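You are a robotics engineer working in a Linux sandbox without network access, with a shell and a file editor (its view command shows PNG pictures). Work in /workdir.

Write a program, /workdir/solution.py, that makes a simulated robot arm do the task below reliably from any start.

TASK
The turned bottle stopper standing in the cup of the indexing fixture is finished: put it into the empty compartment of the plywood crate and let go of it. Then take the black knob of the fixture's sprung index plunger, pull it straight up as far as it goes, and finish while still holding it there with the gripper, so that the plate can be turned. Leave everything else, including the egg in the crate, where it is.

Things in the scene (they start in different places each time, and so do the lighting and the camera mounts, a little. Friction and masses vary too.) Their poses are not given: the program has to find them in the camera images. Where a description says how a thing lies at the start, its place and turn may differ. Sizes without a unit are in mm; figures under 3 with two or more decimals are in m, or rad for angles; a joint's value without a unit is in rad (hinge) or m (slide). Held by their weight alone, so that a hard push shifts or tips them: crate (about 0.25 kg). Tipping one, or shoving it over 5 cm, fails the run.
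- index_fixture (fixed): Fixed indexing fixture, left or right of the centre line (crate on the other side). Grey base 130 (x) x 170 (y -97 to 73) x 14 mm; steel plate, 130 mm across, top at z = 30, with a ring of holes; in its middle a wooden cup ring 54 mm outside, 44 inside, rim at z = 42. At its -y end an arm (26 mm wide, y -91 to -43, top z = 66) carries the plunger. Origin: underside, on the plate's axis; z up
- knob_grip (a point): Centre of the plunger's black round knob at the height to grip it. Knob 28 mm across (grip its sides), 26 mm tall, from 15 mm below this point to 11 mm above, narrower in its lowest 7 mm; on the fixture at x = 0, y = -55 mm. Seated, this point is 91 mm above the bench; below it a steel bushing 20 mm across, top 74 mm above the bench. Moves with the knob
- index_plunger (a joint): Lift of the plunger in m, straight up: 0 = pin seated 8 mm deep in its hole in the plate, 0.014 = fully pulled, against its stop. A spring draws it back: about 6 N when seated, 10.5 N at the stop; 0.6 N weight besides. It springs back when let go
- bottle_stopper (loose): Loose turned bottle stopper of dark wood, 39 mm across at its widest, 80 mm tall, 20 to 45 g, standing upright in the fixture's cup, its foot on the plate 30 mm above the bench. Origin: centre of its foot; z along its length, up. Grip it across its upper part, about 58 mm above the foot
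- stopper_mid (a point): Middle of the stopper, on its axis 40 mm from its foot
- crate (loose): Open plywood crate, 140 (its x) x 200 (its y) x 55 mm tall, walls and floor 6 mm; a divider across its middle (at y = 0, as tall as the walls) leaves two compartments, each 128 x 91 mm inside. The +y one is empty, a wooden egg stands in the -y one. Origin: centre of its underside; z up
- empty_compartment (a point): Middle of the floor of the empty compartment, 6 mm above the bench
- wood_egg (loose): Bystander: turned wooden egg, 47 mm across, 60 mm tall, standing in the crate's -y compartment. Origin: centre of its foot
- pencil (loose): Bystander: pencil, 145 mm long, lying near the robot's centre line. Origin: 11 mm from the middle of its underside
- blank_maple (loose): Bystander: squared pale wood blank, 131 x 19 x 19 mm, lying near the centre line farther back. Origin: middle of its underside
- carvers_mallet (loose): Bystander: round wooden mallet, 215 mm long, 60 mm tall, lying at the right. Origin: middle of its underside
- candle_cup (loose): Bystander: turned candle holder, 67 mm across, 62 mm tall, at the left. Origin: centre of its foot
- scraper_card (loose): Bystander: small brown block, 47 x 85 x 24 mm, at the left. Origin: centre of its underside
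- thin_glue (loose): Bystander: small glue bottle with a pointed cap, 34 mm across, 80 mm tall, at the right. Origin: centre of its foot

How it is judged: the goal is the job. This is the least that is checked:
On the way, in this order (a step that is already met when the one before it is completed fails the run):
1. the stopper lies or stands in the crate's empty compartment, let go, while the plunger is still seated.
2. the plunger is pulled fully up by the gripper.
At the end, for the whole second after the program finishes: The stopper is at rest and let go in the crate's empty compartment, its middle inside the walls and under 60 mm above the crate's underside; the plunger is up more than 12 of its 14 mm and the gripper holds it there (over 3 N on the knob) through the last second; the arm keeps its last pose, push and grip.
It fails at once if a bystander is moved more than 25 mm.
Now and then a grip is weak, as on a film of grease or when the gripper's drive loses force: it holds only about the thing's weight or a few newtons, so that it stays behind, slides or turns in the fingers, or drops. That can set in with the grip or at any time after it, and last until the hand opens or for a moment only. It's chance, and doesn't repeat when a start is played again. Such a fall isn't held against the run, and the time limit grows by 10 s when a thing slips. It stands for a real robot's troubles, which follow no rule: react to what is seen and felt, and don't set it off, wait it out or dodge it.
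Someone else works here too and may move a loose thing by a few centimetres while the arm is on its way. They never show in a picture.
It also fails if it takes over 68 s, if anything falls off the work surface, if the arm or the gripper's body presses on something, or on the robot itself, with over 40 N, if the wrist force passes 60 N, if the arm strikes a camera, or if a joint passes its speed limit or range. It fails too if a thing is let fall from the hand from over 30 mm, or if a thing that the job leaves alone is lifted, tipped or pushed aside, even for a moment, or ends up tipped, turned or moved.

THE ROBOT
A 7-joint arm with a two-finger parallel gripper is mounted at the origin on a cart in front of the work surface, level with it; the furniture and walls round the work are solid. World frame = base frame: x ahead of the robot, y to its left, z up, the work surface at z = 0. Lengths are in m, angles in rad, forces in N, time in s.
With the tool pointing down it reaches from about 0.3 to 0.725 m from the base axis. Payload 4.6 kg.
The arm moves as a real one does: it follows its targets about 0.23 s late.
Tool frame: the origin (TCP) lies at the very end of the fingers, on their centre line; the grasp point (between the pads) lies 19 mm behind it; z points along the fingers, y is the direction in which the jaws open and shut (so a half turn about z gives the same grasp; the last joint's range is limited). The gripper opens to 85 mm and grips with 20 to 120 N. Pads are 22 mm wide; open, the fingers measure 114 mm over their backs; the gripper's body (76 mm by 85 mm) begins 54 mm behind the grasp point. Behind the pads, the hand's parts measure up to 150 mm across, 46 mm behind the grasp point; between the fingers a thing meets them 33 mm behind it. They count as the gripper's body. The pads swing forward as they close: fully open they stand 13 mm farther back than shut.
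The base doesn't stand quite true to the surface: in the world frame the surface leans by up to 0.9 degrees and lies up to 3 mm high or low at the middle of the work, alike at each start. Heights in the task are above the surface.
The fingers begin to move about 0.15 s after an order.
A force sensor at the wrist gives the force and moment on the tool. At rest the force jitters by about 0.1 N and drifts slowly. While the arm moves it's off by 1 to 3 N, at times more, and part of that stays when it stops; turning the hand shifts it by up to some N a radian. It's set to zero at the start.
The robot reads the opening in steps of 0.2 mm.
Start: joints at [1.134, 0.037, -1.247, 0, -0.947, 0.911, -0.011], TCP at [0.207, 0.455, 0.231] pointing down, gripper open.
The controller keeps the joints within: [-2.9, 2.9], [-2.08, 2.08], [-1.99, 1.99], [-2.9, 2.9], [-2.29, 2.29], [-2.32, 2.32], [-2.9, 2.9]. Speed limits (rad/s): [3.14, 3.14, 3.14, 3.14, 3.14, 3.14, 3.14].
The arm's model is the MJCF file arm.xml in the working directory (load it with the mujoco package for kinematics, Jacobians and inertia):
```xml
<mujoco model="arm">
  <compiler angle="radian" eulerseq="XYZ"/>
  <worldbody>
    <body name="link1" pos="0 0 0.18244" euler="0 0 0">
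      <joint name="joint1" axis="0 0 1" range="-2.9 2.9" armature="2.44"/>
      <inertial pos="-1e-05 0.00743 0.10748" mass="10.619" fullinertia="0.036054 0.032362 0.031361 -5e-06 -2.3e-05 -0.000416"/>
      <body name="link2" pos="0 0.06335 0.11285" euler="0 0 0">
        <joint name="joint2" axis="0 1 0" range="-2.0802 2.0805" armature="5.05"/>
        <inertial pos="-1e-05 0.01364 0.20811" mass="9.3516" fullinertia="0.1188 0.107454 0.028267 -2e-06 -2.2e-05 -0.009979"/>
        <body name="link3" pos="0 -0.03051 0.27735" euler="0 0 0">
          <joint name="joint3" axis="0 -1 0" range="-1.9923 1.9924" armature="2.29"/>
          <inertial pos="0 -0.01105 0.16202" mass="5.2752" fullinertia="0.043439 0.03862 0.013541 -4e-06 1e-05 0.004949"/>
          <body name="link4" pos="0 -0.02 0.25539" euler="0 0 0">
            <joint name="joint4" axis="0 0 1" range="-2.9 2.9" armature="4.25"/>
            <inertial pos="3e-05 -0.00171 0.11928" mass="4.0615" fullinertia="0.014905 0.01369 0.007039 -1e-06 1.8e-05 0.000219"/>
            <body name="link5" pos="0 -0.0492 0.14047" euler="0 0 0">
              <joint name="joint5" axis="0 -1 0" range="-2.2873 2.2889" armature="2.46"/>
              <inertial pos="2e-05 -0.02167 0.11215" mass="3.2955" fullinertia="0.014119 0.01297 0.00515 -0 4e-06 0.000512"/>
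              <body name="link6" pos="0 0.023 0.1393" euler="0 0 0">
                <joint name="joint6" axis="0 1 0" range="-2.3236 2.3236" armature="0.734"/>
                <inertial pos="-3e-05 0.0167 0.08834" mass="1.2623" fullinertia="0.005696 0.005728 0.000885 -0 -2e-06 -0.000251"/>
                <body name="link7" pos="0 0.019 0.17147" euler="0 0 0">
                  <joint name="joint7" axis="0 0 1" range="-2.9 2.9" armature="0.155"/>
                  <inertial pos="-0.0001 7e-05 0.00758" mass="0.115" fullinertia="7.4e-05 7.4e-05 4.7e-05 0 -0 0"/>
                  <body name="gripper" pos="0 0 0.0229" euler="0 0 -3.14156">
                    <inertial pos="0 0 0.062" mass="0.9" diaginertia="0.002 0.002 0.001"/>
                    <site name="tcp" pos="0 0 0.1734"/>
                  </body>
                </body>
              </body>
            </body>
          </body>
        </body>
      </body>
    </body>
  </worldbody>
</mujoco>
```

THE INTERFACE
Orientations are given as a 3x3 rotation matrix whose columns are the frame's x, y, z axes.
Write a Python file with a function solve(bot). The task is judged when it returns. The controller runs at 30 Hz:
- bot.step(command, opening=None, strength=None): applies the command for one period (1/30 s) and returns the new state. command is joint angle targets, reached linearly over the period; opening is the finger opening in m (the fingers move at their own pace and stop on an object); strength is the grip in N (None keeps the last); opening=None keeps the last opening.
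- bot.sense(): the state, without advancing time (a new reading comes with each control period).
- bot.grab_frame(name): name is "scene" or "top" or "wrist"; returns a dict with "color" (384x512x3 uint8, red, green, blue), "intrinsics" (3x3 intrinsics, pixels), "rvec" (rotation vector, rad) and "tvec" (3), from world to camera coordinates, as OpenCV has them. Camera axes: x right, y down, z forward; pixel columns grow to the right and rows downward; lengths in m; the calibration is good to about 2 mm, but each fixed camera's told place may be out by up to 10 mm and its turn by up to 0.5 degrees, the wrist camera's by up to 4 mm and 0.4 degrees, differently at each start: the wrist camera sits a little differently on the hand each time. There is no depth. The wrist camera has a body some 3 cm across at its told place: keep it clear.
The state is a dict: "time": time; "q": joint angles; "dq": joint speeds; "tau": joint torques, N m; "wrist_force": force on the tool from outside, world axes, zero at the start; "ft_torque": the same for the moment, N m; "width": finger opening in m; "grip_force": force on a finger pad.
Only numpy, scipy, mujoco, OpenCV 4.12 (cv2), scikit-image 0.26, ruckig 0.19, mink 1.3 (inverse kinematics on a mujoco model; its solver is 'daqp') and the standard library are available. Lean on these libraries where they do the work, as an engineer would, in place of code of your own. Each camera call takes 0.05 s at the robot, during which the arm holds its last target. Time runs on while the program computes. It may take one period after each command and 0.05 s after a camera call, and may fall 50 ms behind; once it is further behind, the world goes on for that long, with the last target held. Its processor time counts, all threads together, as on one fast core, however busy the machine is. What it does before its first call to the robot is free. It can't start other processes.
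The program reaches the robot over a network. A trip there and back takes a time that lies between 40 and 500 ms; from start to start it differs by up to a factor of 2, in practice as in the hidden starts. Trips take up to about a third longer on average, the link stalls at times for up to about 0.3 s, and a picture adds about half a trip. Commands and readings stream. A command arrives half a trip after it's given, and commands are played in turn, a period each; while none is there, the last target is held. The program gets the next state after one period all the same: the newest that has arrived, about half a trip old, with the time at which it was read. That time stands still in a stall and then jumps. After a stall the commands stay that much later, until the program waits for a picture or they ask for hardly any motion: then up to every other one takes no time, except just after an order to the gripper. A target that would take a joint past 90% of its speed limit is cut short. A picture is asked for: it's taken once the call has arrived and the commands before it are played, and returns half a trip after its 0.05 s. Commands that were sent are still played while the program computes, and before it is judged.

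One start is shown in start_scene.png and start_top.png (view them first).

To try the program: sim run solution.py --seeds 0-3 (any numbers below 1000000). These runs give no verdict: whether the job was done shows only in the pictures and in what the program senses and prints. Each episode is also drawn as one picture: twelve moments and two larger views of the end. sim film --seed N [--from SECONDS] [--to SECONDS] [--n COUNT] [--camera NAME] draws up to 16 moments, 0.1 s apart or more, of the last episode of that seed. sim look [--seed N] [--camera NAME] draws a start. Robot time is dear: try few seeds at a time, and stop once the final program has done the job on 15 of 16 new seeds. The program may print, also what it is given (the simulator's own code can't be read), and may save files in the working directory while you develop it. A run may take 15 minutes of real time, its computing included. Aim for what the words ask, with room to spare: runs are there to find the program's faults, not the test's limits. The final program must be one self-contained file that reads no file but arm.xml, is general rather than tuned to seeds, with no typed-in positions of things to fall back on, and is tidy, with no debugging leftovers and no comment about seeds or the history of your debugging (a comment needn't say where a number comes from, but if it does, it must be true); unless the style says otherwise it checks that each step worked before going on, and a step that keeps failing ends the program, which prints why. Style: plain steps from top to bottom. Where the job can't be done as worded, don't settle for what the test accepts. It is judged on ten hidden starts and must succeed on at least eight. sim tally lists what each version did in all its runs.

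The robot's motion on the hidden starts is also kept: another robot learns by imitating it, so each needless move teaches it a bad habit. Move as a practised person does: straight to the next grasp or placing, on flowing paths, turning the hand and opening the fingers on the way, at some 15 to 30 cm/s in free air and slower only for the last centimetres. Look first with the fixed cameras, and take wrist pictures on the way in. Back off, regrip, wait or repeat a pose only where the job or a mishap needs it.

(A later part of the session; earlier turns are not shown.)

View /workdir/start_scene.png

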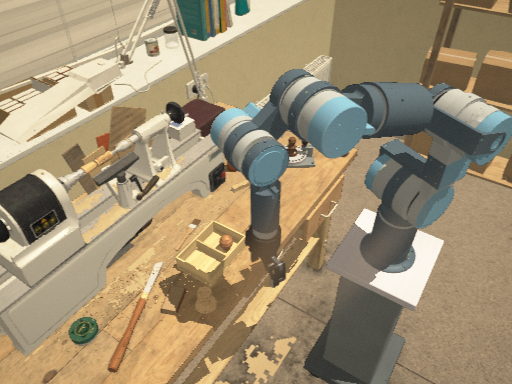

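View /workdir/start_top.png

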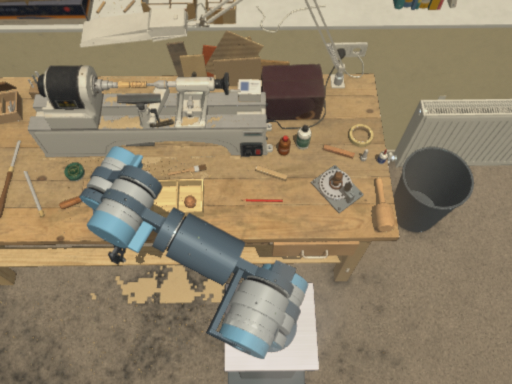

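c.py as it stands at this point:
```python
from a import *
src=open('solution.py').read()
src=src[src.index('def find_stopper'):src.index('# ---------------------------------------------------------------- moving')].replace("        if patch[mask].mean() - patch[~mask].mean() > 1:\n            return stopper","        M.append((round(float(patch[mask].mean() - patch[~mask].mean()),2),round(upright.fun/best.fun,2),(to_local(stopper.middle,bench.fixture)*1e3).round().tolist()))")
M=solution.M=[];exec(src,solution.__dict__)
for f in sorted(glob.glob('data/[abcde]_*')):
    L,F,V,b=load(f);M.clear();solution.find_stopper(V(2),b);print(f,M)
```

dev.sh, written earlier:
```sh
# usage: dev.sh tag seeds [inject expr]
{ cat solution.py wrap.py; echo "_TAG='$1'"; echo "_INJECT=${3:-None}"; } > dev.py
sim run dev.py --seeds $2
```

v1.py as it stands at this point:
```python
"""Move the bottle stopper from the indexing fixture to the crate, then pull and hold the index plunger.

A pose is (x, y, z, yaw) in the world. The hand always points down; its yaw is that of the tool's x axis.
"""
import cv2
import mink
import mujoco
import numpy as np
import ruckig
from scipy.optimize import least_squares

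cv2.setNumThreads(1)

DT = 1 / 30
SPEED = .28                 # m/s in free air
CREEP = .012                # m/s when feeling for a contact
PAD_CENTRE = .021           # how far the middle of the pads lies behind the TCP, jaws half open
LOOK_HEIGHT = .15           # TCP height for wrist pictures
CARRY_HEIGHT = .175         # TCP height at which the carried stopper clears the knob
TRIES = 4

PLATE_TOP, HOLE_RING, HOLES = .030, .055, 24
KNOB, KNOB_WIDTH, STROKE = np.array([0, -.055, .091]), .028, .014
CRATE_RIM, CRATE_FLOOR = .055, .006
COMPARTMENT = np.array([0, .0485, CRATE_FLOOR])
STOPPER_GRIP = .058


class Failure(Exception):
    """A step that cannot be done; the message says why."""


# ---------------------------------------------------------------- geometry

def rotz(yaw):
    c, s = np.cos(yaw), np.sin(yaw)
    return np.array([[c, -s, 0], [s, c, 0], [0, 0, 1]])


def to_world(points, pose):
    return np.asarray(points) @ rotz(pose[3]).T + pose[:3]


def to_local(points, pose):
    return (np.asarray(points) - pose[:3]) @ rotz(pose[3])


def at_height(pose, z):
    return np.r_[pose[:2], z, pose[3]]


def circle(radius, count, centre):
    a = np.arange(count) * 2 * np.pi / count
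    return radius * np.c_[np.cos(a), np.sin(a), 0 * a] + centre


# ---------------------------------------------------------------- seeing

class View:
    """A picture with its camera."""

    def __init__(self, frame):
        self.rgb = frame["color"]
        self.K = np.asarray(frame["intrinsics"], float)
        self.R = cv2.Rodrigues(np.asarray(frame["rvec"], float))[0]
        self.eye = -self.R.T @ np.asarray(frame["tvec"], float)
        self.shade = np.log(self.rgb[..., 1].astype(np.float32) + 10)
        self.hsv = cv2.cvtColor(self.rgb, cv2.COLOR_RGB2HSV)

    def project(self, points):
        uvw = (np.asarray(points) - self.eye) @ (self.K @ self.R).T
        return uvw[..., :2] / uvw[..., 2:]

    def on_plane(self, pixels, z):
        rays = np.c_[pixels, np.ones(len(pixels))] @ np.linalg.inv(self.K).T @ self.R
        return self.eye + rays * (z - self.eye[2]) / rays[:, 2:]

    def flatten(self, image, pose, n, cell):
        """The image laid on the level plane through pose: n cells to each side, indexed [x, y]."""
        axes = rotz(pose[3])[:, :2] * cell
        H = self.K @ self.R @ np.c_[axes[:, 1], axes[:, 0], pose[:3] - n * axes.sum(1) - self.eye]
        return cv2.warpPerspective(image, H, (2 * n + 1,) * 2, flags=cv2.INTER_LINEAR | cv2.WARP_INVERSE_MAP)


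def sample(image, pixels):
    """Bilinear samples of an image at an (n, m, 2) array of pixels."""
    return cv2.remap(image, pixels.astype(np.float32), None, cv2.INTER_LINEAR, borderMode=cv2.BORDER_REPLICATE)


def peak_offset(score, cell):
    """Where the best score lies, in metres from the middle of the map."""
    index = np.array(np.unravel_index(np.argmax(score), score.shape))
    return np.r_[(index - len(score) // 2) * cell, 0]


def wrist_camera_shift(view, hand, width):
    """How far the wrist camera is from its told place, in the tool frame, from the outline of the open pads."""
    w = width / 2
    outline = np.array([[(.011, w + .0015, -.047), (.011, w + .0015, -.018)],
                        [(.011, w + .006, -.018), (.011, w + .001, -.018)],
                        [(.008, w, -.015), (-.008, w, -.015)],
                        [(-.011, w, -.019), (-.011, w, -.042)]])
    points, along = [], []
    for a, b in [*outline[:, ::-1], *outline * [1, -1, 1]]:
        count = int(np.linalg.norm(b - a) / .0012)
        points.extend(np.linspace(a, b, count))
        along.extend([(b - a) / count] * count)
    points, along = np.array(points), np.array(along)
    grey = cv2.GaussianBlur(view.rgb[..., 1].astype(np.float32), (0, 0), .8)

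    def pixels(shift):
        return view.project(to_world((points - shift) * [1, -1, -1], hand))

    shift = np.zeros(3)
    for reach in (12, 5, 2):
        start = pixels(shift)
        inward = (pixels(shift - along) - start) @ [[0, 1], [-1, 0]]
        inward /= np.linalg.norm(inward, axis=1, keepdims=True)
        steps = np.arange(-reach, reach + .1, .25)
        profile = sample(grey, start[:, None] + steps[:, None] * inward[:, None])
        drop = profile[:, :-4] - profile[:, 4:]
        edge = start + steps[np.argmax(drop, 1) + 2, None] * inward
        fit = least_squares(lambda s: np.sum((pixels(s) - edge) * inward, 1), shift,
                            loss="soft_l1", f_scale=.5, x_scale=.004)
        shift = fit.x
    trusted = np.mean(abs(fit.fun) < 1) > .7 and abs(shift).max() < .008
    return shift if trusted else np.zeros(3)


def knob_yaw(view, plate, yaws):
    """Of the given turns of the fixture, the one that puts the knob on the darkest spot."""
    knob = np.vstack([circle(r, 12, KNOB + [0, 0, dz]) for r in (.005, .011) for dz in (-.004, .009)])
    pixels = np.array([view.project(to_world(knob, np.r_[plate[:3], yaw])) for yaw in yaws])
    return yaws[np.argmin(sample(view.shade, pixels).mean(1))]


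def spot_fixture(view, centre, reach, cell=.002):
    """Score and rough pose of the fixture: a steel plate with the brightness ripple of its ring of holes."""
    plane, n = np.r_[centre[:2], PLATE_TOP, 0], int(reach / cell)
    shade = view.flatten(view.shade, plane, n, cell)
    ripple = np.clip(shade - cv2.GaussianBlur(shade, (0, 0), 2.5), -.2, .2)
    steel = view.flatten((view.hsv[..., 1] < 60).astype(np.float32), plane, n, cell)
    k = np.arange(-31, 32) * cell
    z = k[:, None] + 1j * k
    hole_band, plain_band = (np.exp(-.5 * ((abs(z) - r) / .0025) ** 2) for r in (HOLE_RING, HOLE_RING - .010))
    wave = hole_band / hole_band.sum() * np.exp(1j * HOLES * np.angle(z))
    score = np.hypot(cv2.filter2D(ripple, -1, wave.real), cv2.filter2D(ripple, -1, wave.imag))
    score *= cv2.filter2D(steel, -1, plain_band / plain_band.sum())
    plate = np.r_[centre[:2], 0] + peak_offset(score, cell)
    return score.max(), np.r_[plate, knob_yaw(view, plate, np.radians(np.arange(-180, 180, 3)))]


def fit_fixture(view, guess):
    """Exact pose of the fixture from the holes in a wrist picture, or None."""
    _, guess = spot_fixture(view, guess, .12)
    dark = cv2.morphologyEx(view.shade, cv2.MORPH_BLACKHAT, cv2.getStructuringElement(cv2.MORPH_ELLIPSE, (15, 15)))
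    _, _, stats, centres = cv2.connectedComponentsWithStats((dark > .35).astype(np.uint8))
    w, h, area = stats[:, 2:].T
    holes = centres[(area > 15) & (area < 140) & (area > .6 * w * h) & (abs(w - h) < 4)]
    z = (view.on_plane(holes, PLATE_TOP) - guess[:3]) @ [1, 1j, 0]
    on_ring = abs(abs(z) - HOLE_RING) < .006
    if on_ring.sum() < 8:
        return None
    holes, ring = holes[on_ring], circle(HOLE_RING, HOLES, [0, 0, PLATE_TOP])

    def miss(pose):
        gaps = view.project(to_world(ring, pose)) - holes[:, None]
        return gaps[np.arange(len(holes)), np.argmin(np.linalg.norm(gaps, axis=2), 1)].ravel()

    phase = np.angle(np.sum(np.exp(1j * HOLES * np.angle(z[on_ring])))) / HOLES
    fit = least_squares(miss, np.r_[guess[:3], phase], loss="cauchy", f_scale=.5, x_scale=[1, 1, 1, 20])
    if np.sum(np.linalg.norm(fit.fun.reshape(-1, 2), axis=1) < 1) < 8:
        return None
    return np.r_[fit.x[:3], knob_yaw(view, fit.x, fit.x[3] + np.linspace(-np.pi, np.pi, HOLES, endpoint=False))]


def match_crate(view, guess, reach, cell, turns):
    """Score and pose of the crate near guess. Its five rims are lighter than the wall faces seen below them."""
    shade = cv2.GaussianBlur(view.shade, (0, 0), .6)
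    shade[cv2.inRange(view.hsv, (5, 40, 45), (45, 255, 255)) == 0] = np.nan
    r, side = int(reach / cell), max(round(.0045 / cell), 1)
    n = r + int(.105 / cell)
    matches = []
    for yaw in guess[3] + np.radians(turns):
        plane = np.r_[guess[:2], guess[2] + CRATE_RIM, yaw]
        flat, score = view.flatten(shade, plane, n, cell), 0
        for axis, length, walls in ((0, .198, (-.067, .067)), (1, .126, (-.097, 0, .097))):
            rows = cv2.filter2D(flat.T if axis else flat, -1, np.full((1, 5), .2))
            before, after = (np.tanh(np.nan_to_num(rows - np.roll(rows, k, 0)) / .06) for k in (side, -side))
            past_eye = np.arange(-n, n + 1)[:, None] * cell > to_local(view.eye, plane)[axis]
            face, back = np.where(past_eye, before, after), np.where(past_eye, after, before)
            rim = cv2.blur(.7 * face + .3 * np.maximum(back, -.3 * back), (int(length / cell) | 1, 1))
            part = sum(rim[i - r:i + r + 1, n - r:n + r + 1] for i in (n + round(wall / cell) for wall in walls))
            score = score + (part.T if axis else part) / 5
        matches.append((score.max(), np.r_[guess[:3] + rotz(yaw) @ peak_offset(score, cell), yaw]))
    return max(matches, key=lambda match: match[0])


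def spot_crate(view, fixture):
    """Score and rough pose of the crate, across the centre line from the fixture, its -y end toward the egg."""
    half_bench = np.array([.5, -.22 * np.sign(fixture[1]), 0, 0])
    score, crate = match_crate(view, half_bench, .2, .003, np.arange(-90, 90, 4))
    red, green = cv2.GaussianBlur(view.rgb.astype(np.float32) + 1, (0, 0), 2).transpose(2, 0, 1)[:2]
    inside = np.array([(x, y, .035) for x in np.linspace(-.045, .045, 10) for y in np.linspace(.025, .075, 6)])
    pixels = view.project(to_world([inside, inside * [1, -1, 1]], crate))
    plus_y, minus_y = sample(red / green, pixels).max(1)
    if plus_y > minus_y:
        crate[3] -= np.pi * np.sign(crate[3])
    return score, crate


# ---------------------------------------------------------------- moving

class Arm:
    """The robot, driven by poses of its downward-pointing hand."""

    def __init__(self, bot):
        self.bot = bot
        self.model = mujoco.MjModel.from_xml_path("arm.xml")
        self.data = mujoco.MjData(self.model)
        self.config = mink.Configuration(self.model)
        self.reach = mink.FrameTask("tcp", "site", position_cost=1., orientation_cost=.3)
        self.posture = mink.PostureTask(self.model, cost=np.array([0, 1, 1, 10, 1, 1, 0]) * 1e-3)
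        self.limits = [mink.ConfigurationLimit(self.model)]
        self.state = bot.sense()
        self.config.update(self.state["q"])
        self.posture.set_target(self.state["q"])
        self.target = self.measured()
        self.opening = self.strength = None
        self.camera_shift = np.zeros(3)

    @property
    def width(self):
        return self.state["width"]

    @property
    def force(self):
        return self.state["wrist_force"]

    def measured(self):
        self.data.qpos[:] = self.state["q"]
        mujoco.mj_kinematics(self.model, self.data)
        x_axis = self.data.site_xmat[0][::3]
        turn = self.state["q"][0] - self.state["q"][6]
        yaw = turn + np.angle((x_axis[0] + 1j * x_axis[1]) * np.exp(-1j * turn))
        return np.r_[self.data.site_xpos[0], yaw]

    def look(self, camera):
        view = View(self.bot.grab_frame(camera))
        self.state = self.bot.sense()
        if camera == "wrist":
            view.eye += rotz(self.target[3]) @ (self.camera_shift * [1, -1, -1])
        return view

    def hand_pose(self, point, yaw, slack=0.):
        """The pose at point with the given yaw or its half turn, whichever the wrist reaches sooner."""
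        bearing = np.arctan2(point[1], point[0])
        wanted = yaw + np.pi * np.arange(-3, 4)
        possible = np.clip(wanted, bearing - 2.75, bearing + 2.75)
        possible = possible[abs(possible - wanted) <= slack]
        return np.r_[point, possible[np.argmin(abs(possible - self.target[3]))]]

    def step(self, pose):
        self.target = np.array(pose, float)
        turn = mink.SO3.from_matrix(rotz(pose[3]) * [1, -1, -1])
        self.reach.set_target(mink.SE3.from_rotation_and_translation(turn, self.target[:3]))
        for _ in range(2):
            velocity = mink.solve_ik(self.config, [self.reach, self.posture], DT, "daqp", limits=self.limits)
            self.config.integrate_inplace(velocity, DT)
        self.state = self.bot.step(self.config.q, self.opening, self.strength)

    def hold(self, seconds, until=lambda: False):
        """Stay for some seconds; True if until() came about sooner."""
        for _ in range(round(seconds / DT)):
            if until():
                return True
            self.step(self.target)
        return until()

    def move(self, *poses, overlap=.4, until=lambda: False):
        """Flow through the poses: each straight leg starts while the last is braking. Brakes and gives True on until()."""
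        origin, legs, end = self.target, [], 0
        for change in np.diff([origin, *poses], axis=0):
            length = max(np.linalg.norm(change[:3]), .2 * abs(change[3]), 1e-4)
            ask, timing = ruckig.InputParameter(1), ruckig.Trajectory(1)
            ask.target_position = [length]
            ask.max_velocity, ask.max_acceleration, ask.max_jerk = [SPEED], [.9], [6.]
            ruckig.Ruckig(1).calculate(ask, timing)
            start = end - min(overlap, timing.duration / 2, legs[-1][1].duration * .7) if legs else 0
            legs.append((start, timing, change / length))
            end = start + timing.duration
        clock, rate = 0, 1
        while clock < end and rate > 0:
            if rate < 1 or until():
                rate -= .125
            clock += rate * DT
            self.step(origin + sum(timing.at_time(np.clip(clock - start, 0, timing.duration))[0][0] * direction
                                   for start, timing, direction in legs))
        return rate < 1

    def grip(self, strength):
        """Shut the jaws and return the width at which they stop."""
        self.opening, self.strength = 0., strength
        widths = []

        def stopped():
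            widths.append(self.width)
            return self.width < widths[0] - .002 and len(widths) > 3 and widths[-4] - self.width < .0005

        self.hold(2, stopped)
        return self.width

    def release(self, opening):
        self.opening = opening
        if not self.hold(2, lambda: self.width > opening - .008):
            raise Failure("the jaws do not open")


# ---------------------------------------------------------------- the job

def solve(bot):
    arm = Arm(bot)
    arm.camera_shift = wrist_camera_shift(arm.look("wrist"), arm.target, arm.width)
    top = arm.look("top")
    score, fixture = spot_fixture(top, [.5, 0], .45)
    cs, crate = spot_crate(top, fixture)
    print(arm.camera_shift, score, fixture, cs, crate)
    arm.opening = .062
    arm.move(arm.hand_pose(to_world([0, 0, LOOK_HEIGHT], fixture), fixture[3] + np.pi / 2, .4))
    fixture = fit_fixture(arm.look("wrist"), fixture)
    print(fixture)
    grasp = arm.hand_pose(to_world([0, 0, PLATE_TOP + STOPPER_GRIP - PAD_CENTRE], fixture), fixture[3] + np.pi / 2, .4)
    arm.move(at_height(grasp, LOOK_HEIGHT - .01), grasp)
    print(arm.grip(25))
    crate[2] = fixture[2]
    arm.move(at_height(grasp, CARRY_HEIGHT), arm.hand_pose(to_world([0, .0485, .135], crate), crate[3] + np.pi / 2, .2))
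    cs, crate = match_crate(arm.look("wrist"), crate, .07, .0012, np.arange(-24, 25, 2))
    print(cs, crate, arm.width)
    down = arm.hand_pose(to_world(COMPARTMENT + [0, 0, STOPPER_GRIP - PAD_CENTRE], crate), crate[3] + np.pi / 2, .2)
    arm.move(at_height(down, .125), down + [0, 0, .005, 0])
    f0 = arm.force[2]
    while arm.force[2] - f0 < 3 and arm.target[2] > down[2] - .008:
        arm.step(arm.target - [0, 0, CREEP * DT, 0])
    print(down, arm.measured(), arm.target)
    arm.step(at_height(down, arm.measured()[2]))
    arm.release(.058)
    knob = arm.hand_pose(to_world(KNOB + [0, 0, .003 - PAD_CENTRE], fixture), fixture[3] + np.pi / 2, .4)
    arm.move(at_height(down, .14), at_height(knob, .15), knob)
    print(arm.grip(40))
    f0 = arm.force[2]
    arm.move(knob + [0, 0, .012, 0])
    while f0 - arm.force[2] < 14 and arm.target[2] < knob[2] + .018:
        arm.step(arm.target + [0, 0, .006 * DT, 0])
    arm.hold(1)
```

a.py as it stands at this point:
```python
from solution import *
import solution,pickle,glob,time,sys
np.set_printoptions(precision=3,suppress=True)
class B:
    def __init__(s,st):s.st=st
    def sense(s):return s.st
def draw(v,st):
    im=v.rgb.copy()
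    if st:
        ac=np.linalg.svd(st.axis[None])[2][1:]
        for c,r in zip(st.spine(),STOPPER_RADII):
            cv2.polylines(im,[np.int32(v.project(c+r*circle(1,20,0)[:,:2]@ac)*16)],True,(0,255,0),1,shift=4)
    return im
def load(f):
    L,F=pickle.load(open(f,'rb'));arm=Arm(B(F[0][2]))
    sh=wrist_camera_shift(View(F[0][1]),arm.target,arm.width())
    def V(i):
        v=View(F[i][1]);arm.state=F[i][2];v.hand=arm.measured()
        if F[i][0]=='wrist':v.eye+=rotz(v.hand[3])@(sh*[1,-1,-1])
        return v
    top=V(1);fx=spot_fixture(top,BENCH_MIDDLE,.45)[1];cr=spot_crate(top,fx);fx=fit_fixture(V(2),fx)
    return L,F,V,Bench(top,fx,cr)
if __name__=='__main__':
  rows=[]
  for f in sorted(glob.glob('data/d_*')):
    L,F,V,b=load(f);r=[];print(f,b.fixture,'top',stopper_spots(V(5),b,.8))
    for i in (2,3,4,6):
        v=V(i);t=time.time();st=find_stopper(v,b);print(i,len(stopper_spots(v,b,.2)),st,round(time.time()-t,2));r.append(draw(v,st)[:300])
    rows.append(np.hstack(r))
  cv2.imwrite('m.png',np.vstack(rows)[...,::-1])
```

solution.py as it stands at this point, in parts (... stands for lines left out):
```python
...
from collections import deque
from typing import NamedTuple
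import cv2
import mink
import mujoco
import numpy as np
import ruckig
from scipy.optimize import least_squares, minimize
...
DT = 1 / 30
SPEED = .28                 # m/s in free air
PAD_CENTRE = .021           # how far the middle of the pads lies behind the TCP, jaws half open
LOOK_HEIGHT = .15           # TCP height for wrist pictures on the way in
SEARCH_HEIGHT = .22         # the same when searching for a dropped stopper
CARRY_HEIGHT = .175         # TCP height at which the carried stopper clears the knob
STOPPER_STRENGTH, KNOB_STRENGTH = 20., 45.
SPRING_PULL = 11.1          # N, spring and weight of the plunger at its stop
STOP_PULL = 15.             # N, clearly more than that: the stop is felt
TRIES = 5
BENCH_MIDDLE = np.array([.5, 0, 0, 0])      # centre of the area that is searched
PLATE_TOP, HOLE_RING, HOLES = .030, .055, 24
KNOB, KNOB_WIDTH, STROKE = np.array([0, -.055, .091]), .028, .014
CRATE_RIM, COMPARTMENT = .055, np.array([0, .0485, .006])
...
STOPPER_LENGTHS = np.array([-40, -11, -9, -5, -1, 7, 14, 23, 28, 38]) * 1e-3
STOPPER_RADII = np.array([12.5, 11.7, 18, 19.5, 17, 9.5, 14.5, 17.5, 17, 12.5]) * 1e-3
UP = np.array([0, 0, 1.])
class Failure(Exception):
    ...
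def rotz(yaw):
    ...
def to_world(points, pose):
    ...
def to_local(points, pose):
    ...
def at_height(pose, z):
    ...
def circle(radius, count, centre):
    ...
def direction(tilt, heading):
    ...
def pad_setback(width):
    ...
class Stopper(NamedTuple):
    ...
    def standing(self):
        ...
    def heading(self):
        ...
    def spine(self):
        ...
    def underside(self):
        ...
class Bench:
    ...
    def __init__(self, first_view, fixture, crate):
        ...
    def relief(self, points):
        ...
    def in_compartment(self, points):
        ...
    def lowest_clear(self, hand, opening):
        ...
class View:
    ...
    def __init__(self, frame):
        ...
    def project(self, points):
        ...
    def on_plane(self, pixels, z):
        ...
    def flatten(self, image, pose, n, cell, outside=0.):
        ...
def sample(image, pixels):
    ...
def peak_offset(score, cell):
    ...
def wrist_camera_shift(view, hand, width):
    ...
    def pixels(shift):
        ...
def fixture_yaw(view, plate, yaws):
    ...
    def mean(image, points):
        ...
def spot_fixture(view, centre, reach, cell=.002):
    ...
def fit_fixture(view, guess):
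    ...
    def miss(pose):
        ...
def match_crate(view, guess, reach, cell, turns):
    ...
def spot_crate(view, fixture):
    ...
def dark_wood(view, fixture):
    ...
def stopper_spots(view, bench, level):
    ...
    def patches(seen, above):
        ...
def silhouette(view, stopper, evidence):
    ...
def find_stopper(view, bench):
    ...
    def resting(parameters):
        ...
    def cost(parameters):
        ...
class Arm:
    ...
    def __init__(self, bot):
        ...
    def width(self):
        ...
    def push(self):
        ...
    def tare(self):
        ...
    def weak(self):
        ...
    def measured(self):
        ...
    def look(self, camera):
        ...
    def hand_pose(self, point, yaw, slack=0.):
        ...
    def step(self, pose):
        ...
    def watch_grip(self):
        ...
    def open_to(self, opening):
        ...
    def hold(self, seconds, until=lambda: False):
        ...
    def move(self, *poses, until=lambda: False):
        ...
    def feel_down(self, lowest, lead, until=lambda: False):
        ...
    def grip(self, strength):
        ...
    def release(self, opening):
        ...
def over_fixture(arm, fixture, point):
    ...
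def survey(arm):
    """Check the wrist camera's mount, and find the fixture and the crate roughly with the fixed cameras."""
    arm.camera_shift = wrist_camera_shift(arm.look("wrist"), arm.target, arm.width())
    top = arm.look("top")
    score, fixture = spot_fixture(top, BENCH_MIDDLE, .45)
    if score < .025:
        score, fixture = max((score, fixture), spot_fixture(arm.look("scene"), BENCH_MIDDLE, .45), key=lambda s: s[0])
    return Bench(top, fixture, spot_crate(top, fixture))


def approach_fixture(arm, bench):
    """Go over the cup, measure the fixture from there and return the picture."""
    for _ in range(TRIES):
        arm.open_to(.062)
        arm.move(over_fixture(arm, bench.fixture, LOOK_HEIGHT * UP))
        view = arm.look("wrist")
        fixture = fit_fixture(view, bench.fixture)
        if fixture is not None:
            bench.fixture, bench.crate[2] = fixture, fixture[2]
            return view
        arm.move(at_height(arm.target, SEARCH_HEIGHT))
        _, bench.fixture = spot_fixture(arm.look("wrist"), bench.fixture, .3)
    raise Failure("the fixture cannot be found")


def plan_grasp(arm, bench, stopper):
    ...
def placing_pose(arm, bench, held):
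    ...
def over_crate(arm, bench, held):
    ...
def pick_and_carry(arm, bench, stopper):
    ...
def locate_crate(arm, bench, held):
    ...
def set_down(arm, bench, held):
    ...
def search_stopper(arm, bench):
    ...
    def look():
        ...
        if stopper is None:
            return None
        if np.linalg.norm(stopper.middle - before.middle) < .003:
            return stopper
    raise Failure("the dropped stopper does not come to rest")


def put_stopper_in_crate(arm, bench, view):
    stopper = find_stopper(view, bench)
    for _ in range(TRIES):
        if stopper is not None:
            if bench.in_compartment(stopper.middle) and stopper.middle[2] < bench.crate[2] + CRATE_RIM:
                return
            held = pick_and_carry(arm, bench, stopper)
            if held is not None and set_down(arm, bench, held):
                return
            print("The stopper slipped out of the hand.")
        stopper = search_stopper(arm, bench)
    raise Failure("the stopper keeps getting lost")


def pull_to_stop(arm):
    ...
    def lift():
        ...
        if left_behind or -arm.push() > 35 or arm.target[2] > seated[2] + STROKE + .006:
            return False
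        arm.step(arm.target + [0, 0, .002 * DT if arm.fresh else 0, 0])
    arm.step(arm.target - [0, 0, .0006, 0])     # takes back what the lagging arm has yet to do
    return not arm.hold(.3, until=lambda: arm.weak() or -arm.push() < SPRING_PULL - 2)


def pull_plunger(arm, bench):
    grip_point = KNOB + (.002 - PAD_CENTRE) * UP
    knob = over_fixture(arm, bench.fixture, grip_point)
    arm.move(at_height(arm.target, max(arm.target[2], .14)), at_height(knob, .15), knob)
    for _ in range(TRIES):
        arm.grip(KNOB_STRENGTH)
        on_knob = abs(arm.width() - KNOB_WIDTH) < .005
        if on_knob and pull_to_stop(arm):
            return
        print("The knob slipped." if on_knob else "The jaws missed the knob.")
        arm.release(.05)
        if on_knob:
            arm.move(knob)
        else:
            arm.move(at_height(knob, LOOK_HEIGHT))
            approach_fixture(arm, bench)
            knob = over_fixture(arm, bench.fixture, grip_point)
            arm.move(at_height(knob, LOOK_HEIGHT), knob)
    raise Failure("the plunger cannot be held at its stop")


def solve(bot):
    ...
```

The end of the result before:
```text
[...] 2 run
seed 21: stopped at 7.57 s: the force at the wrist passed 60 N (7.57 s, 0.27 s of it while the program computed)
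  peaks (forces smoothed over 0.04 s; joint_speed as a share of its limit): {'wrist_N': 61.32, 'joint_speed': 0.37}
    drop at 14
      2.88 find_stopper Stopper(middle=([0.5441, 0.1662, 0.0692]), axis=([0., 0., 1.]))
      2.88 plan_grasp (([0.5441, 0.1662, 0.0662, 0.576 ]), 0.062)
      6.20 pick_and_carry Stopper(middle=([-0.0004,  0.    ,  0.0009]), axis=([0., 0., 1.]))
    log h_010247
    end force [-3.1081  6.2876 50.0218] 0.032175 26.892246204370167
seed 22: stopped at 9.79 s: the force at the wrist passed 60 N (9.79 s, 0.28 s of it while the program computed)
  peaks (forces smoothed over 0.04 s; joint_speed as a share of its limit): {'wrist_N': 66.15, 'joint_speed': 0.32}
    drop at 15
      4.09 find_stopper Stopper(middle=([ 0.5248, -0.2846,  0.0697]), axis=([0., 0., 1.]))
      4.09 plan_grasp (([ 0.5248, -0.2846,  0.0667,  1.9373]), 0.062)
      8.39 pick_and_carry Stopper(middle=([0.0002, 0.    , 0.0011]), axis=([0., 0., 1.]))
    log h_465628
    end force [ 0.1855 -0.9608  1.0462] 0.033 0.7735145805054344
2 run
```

```bash
cd /workdir; sed -n '1,/^# -* moving/p' solution.py; awk 'length>120{print FILENAME": "FNR}' solution.py; wc -l solution.py
```

```text
"""Move the bottle stopper from the indexing fixture to the crate, then pull and hold the index plunger.

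A pose is (x, y, z, yaw) in the world. The hand always points down; its yaw is that of the tool's x axis.
"""
from collections import deque
from typing import NamedTuple

import cv2
import mink
import mujoco
import numpy as np
import ruckig
from scipy.optimize import least_squares, minimize

cv2.setNumThreads(1)

DT = 1 / 30
SPEED = .28                 # m/s in free air
PAD_CENTRE = .021           # how far the middle of the pads lies behind the TCP, jaws half open
LOOK_HEIGHT = .15           # TCP height for wrist pictures on the way in
SEARCH_HEIGHT = .22         # the same when searching for a dropped stopper
CARRY_HEIGHT = .175         # TCP height at which the carried stopper clears the knob
STOPPER_STRENGTH, KNOB_STRENGTH = 20., 45.
SPRING_PULL = 11.1          # N, spring and weight of the plunger at its stop
STOP_PULL = 15.             # N, clearly more than that: the stop is felt
TRIES = 5

BENCH_MIDDLE = np.array([.5, 0, 0, 0])      # centre of the area that is searched
PLATE_TOP, HOLE_RING, HOLES = .030, .055, 24
KNOB, KNOB_WIDTH, STROKE = np.array([0, -.055, .091]), .028, .014
CRATE_RIM, COMPARTMENT = .055, np.array([0, .0485, .006])
# The stopper's outline: distances along its axis from its middle, and its radius there.
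STOPPER_LENGTHS = np.array([-40, -11, -9, -5, -1, 7, 14, 23, 28, 38]) * 1e-3
STOPPER_RADII = np.array([12.5, 11.7, 18, 19.5, 17, 9.5, 14.5, 17.5, 17, 12.5]) * 1e-3
UP = np.array([0, 0, 1.])


class Failure(Exception):
    """A step that cannot be done; the message says why."""


# ---------------------------------------------------------------- geometry

def rotz(yaw):
    c, s = np.cos(yaw), np.sin(yaw)
    return np.array([[c, -s, 0], [s, c, 0], [0, 0, 1]])


def to_world(points, pose):
    return np.asarray(points) @ rotz(pose[3]).T + pose[:3]


def to_local(points, pose):
    return (np.asarray(points) - pose[:3]) @ rotz(pose[3])


def at_height(pose, z):
    return np.r_[pose[:2], z, pose[3]]


def circle(radius, count, centre):
    a = np.arange(count) * 2 * np.pi / count
    return radius * np.c_[np.cos(a), np.sin(a), 0 * a] + centre


def direction(tilt, heading):
    return np.array([np.sin(tilt) * np.cos(heading), np.sin(tilt) * np.sin(heading), np.cos(tilt)])


def pad_setback(width):
    """How far the finger tips stand behind the TCP at that opening."""
    return .013 * (width / .085) ** 2.5


class Stopper(NamedTuple):
    middle: np.ndarray
    axis: np.ndarray        # from foot to head

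    @property
    def standing(self):
        return abs(self.axis[2]) > .85

    @property
    def heading(self):
        return np.arctan2(self.axis[1], self.axis[0])

    def spine(self):
        return self.middle + np.outer(STOPPER_LENGTHS, self.axis)

    def underside(self):
        """Height of the lowest point of each ring of the outline."""
        return self.spine()[:, 2] - STOPPER_RADII * np.hypot(*self.axis[:2])


class Bench:
    """What is known about the things on the bench."""

    def __init__(self, first_view, fixture, crate):
        self.first_view, self.fixture, self.crate = first_view, fixture, crate

    def relief(self, points):
        """Height of the bench, fixture or crate under each point."""
        x, y, _ = to_local(points, self.fixture).T
        u, v, _ = to_local(points, self.crate).T
        r, in_crate = np.hypot(x, y), (abs(u) < .070) & (abs(v) < .100)
        levels = [(np.hypot(x, y - KNOB[1]) < KNOB_WIDTH / 2, .102),
                  ((abs(x) < .013) & (abs(y + .067) < .024), .066),
                  (abs(r - .0245) < .0025, .042),
                  (r < .065, PLATE_TOP),
                  ((abs(x) < .065) & (abs(y + .012) < .085), .014),
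                  (self.in_compartment(points), COMPARTMENT[2]),
                  (in_crate & (v < -.003), .066),
                  (in_crate, CRATE_RIM)]
        return self.fixture[2] + np.select(*zip(*levels))

    def in_compartment(self, points):
        return np.all(abs(to_local(points, self.crate) - COMPARTMENT)[..., :2] < [.064, .0455], axis=-1)

    def lowest_clear(self, hand, opening):
        """The lowest TCP height at which the hand, open that far, keeps clear of the fixture and the crate."""
        w, lowest = opening / 2, self.fixture[2] + .008     # passes over the pencil
        # Half width, inner and outer side, and height above the tips of the pads, finger backs, links and body.
        for half, inner, outer, rise in ((.013, .018, w + .010, 0), (.013, w, w + .017, .008),
                                         (.022, 0, w + .036, .037), (.040, 0, .075, .065)):
            side = np.linspace(inner, outer, int((outer - inner) / .003) + 2)
            x, y = np.meshgrid(np.linspace(-half, half, 13), np.r_[side, -side])
            lowest = max(lowest, self.relief(to_world(np.c_[x.ravel(), y.ravel(), 0 * x.ravel()], hand)).max() - rise)
        return lowest + .003 - pad_setback(opening - .016)


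# ---------------------------------------------------------------- seeing

class View:
    """A picture with its camera."""

    def __init__(self, frame):
        self.rgb = frame["color"]
        self.K = np.asarray(frame["intrinsics"], float)
        self.R = cv2.Rodrigues(np.asarray(frame["rvec"], float))[0]
        self.eye = -self.R.T @ np.asarray(frame["tvec"], float)
        self.shade = np.log(self.rgb[..., 1].astype(np.float32) + 10)
        self.hsv = cv2.cvtColor(self.rgb, cv2.COLOR_RGB2HSV)
        self.steel = np.float32((self.hsv[..., 1] < 60) & (self.hsv[..., 2] > 50))

    def project(self, points):
        uvw = (np.asarray(points) - self.eye) @ (self.K @ self.R).T
        return uvw[..., :2] / uvw[..., 2:]

    def on_plane(self, pixels, z):
        rays = np.c_[pixels, np.ones(len(pixels))] @ np.linalg.inv(self.K).T @ self.R
        return self.eye + rays * (z - self.eye[2]) / rays[:, 2:]

    def flatten(self, image, pose, n, cell, outside=0.):
        """The image laid on the level plane through pose: n cells to each side, indexed [x, y]."""
        axes = rotz(pose[3])[:, :2] * cell
        H = self.K @ self.R @ np.c_[axes[:, 1], axes[:, 0], pose[:3] - n * axes.sum(1) - self.eye]
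        return cv2.warpPerspective(image, H, (2 * n + 1,) * 2, flags=cv2.INTER_LINEAR | cv2.WARP_INVERSE_MAP,
                                   borderValue=outside)


def sample(image, pixels):
    """Bilinear samples of an image at an (n, m, 2) array of pixels."""
    return cv2.remap(image, pixels.astype(np.float32), None, cv2.INTER_LINEAR, borderMode=cv2.BORDER_REPLICATE)


def peak_offset(score, cell):
    """Where the best score lies, in metres from the middle of the map."""
    index = np.array(np.unravel_index(np.argmax(score), score.shape))
    return np.r_[(index - len(score) // 2) * cell, 0]


def wrist_camera_shift(view, hand, width):
    """How far the wrist camera is from its told place, in the tool frame, from the outline of the open pads."""
    w = width / 2
    outline = np.array([[(.011, w + .0015, -.047), (.011, w + .0015, -.018)],
                        [(.011, w + .006, -.018), (.011, w + .001, -.018)],
                        [(.008, w, -.015), (-.008, w, -.015)],
                        [(-.011, w, -.019), (-.011, w, -.042)]])
    points, along = [], []
    for a, b in [*outline[:, ::-1], *outline * [1, -1, 1]]:
        count = int(np.linalg.norm(b - a) / .0012)
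        points.extend(np.linspace(a, b, count))
        along.extend([(b - a) / count] * count)
    points, along = np.array(points), np.array(along)
    grey = cv2.GaussianBlur(view.rgb[..., 1].astype(np.float32), (0, 0), .8)

    def pixels(shift):
        return view.project(to_world((points - shift) * [1, -1, -1], hand))

    shift = np.zeros(3)
    for reach in (12, 5, 2):
        start = pixels(shift)
        inward = (pixels(shift - along) - start) @ [[0, 1], [-1, 0]]
        inward /= np.linalg.norm(inward, axis=1, keepdims=True)
        steps = np.arange(-reach, reach + .1, .25)
        profile = sample(grey, start[:, None] + steps[:, None] * inward[:, None])
        drop = profile[:, :-4] - profile[:, 4:]
        edge = start + steps[np.argmax(drop, 1) + 2, None] * inward
        fit = least_squares(lambda s: np.sum((pixels(s) - edge) * inward, 1), shift,
                            loss="soft_l1", f_scale=.5, x_scale=.004)
        shift = fit.x
    trusted = np.mean(abs(fit.fun) < 1) > .7 and abs(shift).max() < .008
    return shift if trusted else np.zeros(3)


def fixture_yaw(view, plate, yaws):
    """Of the given turns of the fixture, the one that best puts the base on grey steel and the knob on black."""
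    knob = np.vstack([circle(r, 12, KNOB + [0, 0, dz]) for r in (.005, .011) for dz in (-.004, .009)])
    base = np.array([(x, y, .014) for x in np.linspace(-.061, .061, 15) for y in np.linspace(-.093, .069, 19)
                     if np.hypot(x, y) > .075 and abs(x) > .02])

    def mean(image, points):
        return sample(image, np.array([view.project(to_world(points, np.r_[plate[:3], yaw])) for yaw in yaws])).mean(1)

    return yaws[np.argmax(mean(view.steel, base) - .4 * mean(view.shade, knob))]


def spot_fixture(view, centre, reach, cell=.002):
    """Score and rough pose of the fixture: a steel plate with the brightness ripple of its ring of holes."""
    plane, n = np.r_[centre[:2], PLATE_TOP, 0], int(reach / cell)
    shade = view.flatten(view.shade, plane, n, cell)
    ripple = np.clip(shade - cv2.GaussianBlur(shade, (0, 0), 2.5), -.2, .2)
    steel = view.flatten(view.steel, plane, n, cell)
    k = np.arange(-31, 32) * cell
    z = k[:, None] + 1j * k
    hole_band, plain_band = (np.exp(-.5 * ((abs(z) - r) / .0025) ** 2) for r in (HOLE_RING, HOLE_RING - .010))
    wave = hole_band / hole_band.sum() * np.exp(1j * HOLES * np.angle(z))
    score = np.hypot(cv2.filter2D(ripple, -1, wave.real), cv2.filter2D(ripple, -1, wave.imag))
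    score *= cv2.filter2D(steel, -1, plain_band / plain_band.sum())
    plate = np.r_[centre[:2], 0] + peak_offset(score, cell)
    return score.max(), np.r_[plate, fixture_yaw(view, plate, np.radians(np.arange(-180, 180, 3)))]


def fit_fixture(view, guess):
    """Exact pose of the fixture from the holes in a wrist picture, or None."""
    _, guess = spot_fixture(view, guess, .12)
    dark = cv2.morphologyEx(view.shade, cv2.MORPH_BLACKHAT, cv2.getStructuringElement(cv2.MORPH_ELLIPSE, (15, 15)))
    _, _, stats, centres = cv2.connectedComponentsWithStats((dark > .35).astype(np.uint8))
    w, h, area = stats[:, 2:].T
    holes = centres[(area > 15) & (area < 140) & (area > .6 * w * h) & (abs(w - h) < 4)]
    z = (view.on_plane(holes, PLATE_TOP) - guess[:3]) @ [1, 1j, 0]
    on_ring = abs(abs(z) - HOLE_RING) < .006
    if on_ring.sum() < 8:
        return None
    holes, ring = holes[on_ring], circle(HOLE_RING, HOLES, [0, 0, PLATE_TOP])

    def miss(pose):
        gaps = view.project(to_world(ring, pose)) - holes[:, None]
        return gaps[np.arange(len(holes)), np.argmin(np.linalg.norm(gaps, axis=2), 1)].ravel()

    phase = np.angle(np.sum(np.exp(1j * HOLES * np.angle(z[on_ring])))) / HOLES
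    fit = least_squares(miss, np.r_[guess[:3], phase], loss="cauchy", f_scale=.5, x_scale=[1, 1, 1, 20])
    if np.sum(np.linalg.norm(fit.fun.reshape(-1, 2), axis=1) < 1) < 8:
        return None
    return np.r_[fit.x[:3], fixture_yaw(view, fit.x, fit.x[3] + np.linspace(-np.pi, np.pi, HOLES, endpoint=False))]


def match_crate(view, guess, reach, cell, turns):
    """Score and pose of the crate near guess. Its five rims are lighter than the wall faces seen below them."""
    shade = cv2.GaussianBlur(view.shade, (0, 0), .6)
    shade[cv2.inRange(view.hsv, (5, 40, 45), (45, 255, 255)) == 0] = np.nan
    r, side = int(reach / cell), max(round(.0045 / cell), 1)
    n = r + int(.105 / cell)
    matches = []
    for yaw in guess[3] + np.radians(turns):
        plane = np.r_[guess[:2], guess[2] + CRATE_RIM, yaw]
        flat, score = view.flatten(shade, plane, n, cell, outside=np.nan), 0
        for axis, length, walls in ((0, .198, (-.067, .067)), (1, .126, (-.097, 0, .097))):
            rows = cv2.filter2D(flat.T if axis else flat, -1, np.full((1, 5), .2))
            before, after = (np.tanh(np.nan_to_num(rows - np.roll(rows, k, 0)) / .06) for k in (side, -side))
            past_eye = np.arange(-n, n + 1)[:, None] * cell > to_local(view.eye, plane)[axis]
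            face, back = np.where(past_eye, before, after), np.where(past_eye, after, before)
            # A rim that should be in sight and is not counts against the pose; a hidden one does not.
            rim = .7 * face + .3 * np.maximum(back, -.3 * back) - np.float32(.25) * np.isfinite(rows)
            rim = cv2.blur(rim, (int(length / cell) | 1, 1))
            part = sum(rim[i - r:i + r + 1, n - r:n + r + 1] for i in (n + round(wall / cell) for wall in walls))
            score = score + (part.T if axis else part) / 5
        matches.append((score.max(), np.r_[guess[:3] + rotz(yaw) @ peak_offset(score, cell), yaw]))
    return max(matches, key=lambda match: match[0])


def spot_crate(view, fixture):
    """Rough pose of the crate, across the centre line from the fixture, its -y end toward the egg."""
    other_half = BENCH_MIDDLE - [0, .22 * np.sign(fixture[1]), 0, 0]
    _, crate = match_crate(view, other_half, .2, .003, np.arange(-90, 90, 4))
    red, green = cv2.GaussianBlur(view.rgb.astype(np.float32) + 1, (0, 0), 2).transpose(2, 0, 1)[:2]
    inside = np.array([(x, y, .035) for x in np.linspace(-.045, .045, 10) for y in np.linspace(.025, .075, 6)])
    pixels = view.project(to_world([inside, inside * [1, -1, 1]], crate))
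    plus_y, minus_y = sample(red / green, pixels).max(1)
    if plus_y > minus_y:
        crate[3] -= np.copysign(np.pi, crate[3])
    return crate


def dark_wood(view, fixture):
    """Per pixel, +1 where it is redder than its ground as the stopper is, -1 where it is not, 0 on the cup ring."""
    haze = np.percentile(view.rgb[::4, ::4], 1, axis=(0, 1)).astype(np.float32)
    log = np.log(np.maximum(cv2.GaussianBlur(view.rgb.astype(np.float32), (0, 0), .8) - .6 * haze, 0) + 6)
    redness = log[..., 0] - log[..., 1]
    bench = float(np.percentile(redness[(view.hsv[..., 1] > 70) & (view.hsv[..., 2] > 60)], 60))
    threshold = np.full_like(redness, bench + .06)
    base = to_world([(-.062, -.094, .014), (.062, -.094, .014), (.062, .070, .014), (-.062, .070, .014)], fixture)
    cv2.fillConvexPoly(threshold, np.int32(view.project(base)), .6 * bench)
    evidence = np.tanh((redness - threshold) / .03)
    evidence[redness > bench + .35] = -1
    pixel = np.linalg.norm(view.eye - fixture[:3]) / view.K[0, 0]
    cup = view.project(to_world(circle(.0245, 24, [0, 0, .037]), fixture))
    return cv2.polylines(evidence, [np.int32(cup)], True, 0, max(round(.008 / pixel), 1))


def stopper_spots(view, bench, level):
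    """Places, the likeliest first, of stopper-sized patches of dark wood that were not there at the start."""
    n, cell, plane = 240, .002, BENCH_MIDDLE + [0, 0, .025, 0]
    disc = cv2.getStructuringElement(cv2.MORPH_ELLIPSE, (7, 7))

    def patches(seen, above):
        flat = seen.flatten(dark_wood(seen, bench.fixture), plane, n, cell, outside=-1.)
        whole = cv2.morphologyEx(np.uint8(flat > above), cv2.MORPH_CLOSE, disc)
        return cv2.morphologyEx(whole & (flat >= 0), cv2.MORPH_OPEN, disc)

    before = cv2.dilate(patches(bench.first_view, .95), disc, iterations=3)
    _, labels, stats, centres = cv2.connectedComponentsWithStats(patches(view, level))
    spots = []
    for k in range(1, len(stats)):
        spot, area = plane[:3] + np.r_[centres[k, ::-1] - n, 0] * cell, stats[k, 4] * cell ** 2
        on_fixture = np.linalg.norm((spot - bench.fixture[:3])[:2]) < .08
        by_egg = np.all(abs(to_local(spot, bench.crate) + COMPARTMENT)[:2] < [.075, .055])
        new = before[labels == k].mean() < .5
        if 6e-4 < area < 6e-3 and spot[0] > .32 and np.hypot(*spot[:2]) < .72 and (new or on_fixture) and not by_egg:
            spots.append((abs(np.log(area / 2.2e-3)), spot))
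    return [spot for _, spot in sorted(spots, key=lambda entry: entry[0])]


def silhouette(view, stopper, evidence):
    """The part of the evidence around the stopper, and the mask of the stopper in it."""
    ring = circle(1, 14, 0)[:, :2] @ np.linalg.svd(stopper.axis[None])[2][1:]
    pixels = view.project(stopper.spine()[:, None] + STOPPER_RADII[:, None, None] * ring)
    pixels = np.clip(pixels, 0, np.array(evidence.shape[::-1]) - 1)
    (left, top), (right, bottom) = np.int32([np.maximum(pixels.min((0, 1)) - 6, 0), pixels.max((0, 1)) + 7])
    patch = evidence[top:bottom, left:right]
    mask, fine = np.zeros(patch.shape, np.uint8), np.int32((pixels - [left, top]) * 16)
    for k in range(len(fine) - 1):
        cv2.fillConvexPoly(mask, cv2.convexHull(fine[k:k + 2].reshape(-1, 2)), 1, shift=4)
    return patch, mask > 0


def find_stopper(view, bench):
    """The resting stopper whose silhouette best fits the dark wood in a wrist picture, or None."""
    evidence = dark_wood(view, bench.fixture)

    def resting(parameters):
        x, y, tilt, heading = parameters
        level = Stopper(np.array([x, y, 0]), direction(tilt, heading))
        return level._replace(middle=np.array([x, y, np.max(bench.relief(level.spine()) - level.underside())]))

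    def cost(parameters):
        patch, mask = silhouette(view, resting(parameters), evidence)
        return -patch[mask].sum()

    found, best_contrast = None, 1
    for spot in stopper_spots(view, bench, level=.2)[:4]:
        starts = [np.r_[view.on_plane([view.project(spot)], ground + height)[0, :2], tilt, heading]
                  for ground in (0, PLATE_TOP)
                  for tilt, height, count in ((0, .04, 2), (.7, .035, 6), (np.pi / 2, .019, 16), (np.pi, .04, 1))
                  for heading in np.arange(count) * 2 * np.pi / count]
        simplex = np.vstack([np.zeros(4), np.diag([.005, .005, .15, .25])])
        fits = [minimize(cost, start, method="Nelder-Mead", options={"initial_simplex": start + simplex, "maxfev": 110})
                for start in sorted(starts, key=cost)[:3]]
        best = min(fits, key=lambda fit: fit.fun)
        upright = minimize(lambda xy: cost([*xy, 0, 0]), best.x[:2], method="Nelder-Mead",
                           options={"initial_simplex": best.x[:2] + simplex[:3, :2], "maxfev": 40})
        # Leaning as far past the line of sight looks the same as upright, and is less likely.
        stopper = resting([*upright.x, 0, 0] if upright.fun < .9 * best.fun else best.x)
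        patch, mask = silhouette(view, stopper, evidence)
        contrast = patch[mask].mean() - patch[~mask].mean()
        if contrast > best_contrast:
            found, best_contrast = stopper, contrast
        if contrast > 1.3:
            break
    return found


# ---------------------------------------------------------------- moving
766 solution.py
```

```bash
cd /workdir; python - <<'E'
s=open('solution.py').read()
def rep(a,b,n=1):
    global s
    assert s.count(a)==n,(s.count(a),a)
    s=s.replace(a,b)
rep('"""Rough pose of the crate, across the centre line from the fixture, its -y end toward the egg."""','"""Score and rough pose of the crate, across the centre line from the fixture, its -y end toward the egg."""')
rep("    _, crate = match_crate(view, other_half","    score, crate = match_crate(view, other_half")
rep("crate[3])\n    return crate","crate[3])\n    return score, crate")
rep('''    def __init__(self, first_view, fixture, crate):
        self.first_view, self.fixture, self.crate = first_view, fixture, crate''','''    def __init__(self, first_view, fixture, crate_score, crate):
        self.first_view, self.fixture, self.crate_score, self.crate = first_view, fixture, crate_score, crate''')
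rep("Bench(top, fixture, spot_crate(top, fixture))","Bench(top, fixture, *spot_crate(top, fixture))")
rep('''            bench.fixture, bench.crate[2] = fixture, fixture[2]
''','''            if bench.crate_score < .25:     # the arm hid the crate at the start
                score, crate = spot_crate(arm.look("top"), fixture)
                if score > bench.crate_score:
                    bench.crate_score, bench.crate = score, crate
            bench.fixture, bench.crate[2] = fixture, fixture[2]
''')
rep('''def put_stopper_in_crate(arm, bench, view):
''','''def put_stopper_in_crate(arm, bench, view):
    """Carry the stopper seen in the view to the empty compartment, fetching it again if it gets lost."""
''')
rep('''def pull_plunger(arm, bench):
''','''def pull_plunger(arm, bench):
    """Go to the knob, grip it and hold it up against its stop."""
''')
open('solution.py','w').write(s)
E
sed -i 's/cr=spot_crate(top,fx)/cr=spot_crate(top,fx)[1]/;s/Bench(top,fx,cr)/Bench(top,fx,1,cr)/' a.py
cat > c.py <<'E'
from a import *
src=open('solution.py').read()
src=src[src.index('def spot_crate'):src.index('def dark_wood')].replace("    if plus_y >","    M.append((round(float(minus_y-plus_y),2),round(float(score),2)))\n    if plus_y >")
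M=[];exec(src)
for f in sorted(glob.glob('data/[a-h]_*')):
    v=View(pickle.load(open(f,'rb'))[1][1][1]);spot_crate(v,spot_fixture(v,BENCH_MIDDLE,.45)[1])
print(sorted(M)[:6],sorted(m[1] for m in M)[:6],len(M))
E
python c.py
cat >> wrap.py <<'E'
def moved():
    f=globals()['survey']
    def g(arm):
        b=f(arm);a=int(b.first_view.rgb.sum())%628/100
        b.crate+=[.05*np.cos(a),.05*np.sin(a),0,.2];print('told',b.crate);return b
    globals()['survey']=g
E
bash dev.sh i 37-39 "moved()" | grep -v -e drawn -e printed -e fit_fix -e find_ -e plan_
```

```text
[(0.14, 0.34), (0.15, 0.28), (0.16, 0.42), (0.16, 0.52), (0.17, 0.51), (0.18, 0.3)] [0.17, 0.28, 0.3, 0.3, 0.31, 0.32] 43
seed 37: ran (17.61 s, 0.28 s of it while the program computed)
  peaks (forces smoothed over 0.04 s; joint_speed as a share of its limit): {'wrist_N': 23.21, 'joint_speed': 0.28}
      0.45 match_crate ((0.52139556), ([ 0.5039,  0.2348,  0.    , -0.4538]))
    told [ 0.4558  0.2487  0.     -0.2538]
      7.70 pick_and_carry Stopper(middle=([0.   , 0.   , 0.001]), axis=([0., 0., 1.]))
      7.97 match_crate ((0.405747), ([ 0.5032,  0.231 ,  0.0005, -0.4283]))
      10.65 set_down True
      16.18 pull_to_stop True
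    The stopper is in the crate and the plunger is held at its stop.
    log i_327234
    end force [  8.3804   3.5783 -20.9759] 0.0264 45.50794901093468
seed 38: ran (18.87 s, 0.4 s of it while the program computed)
  peaks (forces smoothed over 0.04 s; joint_speed as a share of its limit): {'wrist_N': 26.11, 'joint_speed': 0.3}
      0.42 match_crate ((0.469828), ([ 0.5219, -0.1937,  0.    , -0.0349]))
    told [ 0.5418 -0.2397  0.      0.1651]
      4.55 pick_and_carry None
    The stopper slipped out of the hand.
      5.33 match_crate ((0.0), ([ 0.4718, -0.2877,  0.0001, -0.184 ]))
      9.57 pick_and_carry Stopper(middle=([-0.0001,  0.    ,  0.0011]), axis=([0., 0., 1.]))
      9.93 match_crate ((0.5257683), ([ 0.5169, -0.2022,  0.0001, -0.0094]))
      12.32 set_down True
      17.35 pull_to_stop True
    The stopper is in the crate and the plunger is held at its stop.
    log i_663295
    end force [  8.9332  -1.8754 -24.1569] 0.0264 45.68184477626346
seed 39: ran (15.77 s, 0.3 s of it while the program computed)
  peaks (forces smoothed over 0.04 s; joint_speed as a share of its limit): {'wrist_N': 21.34, 'joint_speed': 0.3}
      0.40 match_crate ((0.4969326), ([ 0.5044,  0.1138,  0.    , -0.2443]))
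    told [ 0.4921  0.1622  0.     -0.0443]
      6.70 pick_and_carry Stopper(middle=([0.    , 0.    , 0.0011]), axis=([0., 0., 1.]))
      6.97 match_crate ((0.33599085), ([ 0.5022,  0.1204,  0.001 , -0.2887]))
      9.44 set_down True
      14.37 pull_to_stop True
    The stopper is in the crate and the plunger is held at its stop.
    log i_377954
    end force [  6.2564   5.4081 -19.785 ] 0.0264 45.40134131675586
3 run
```

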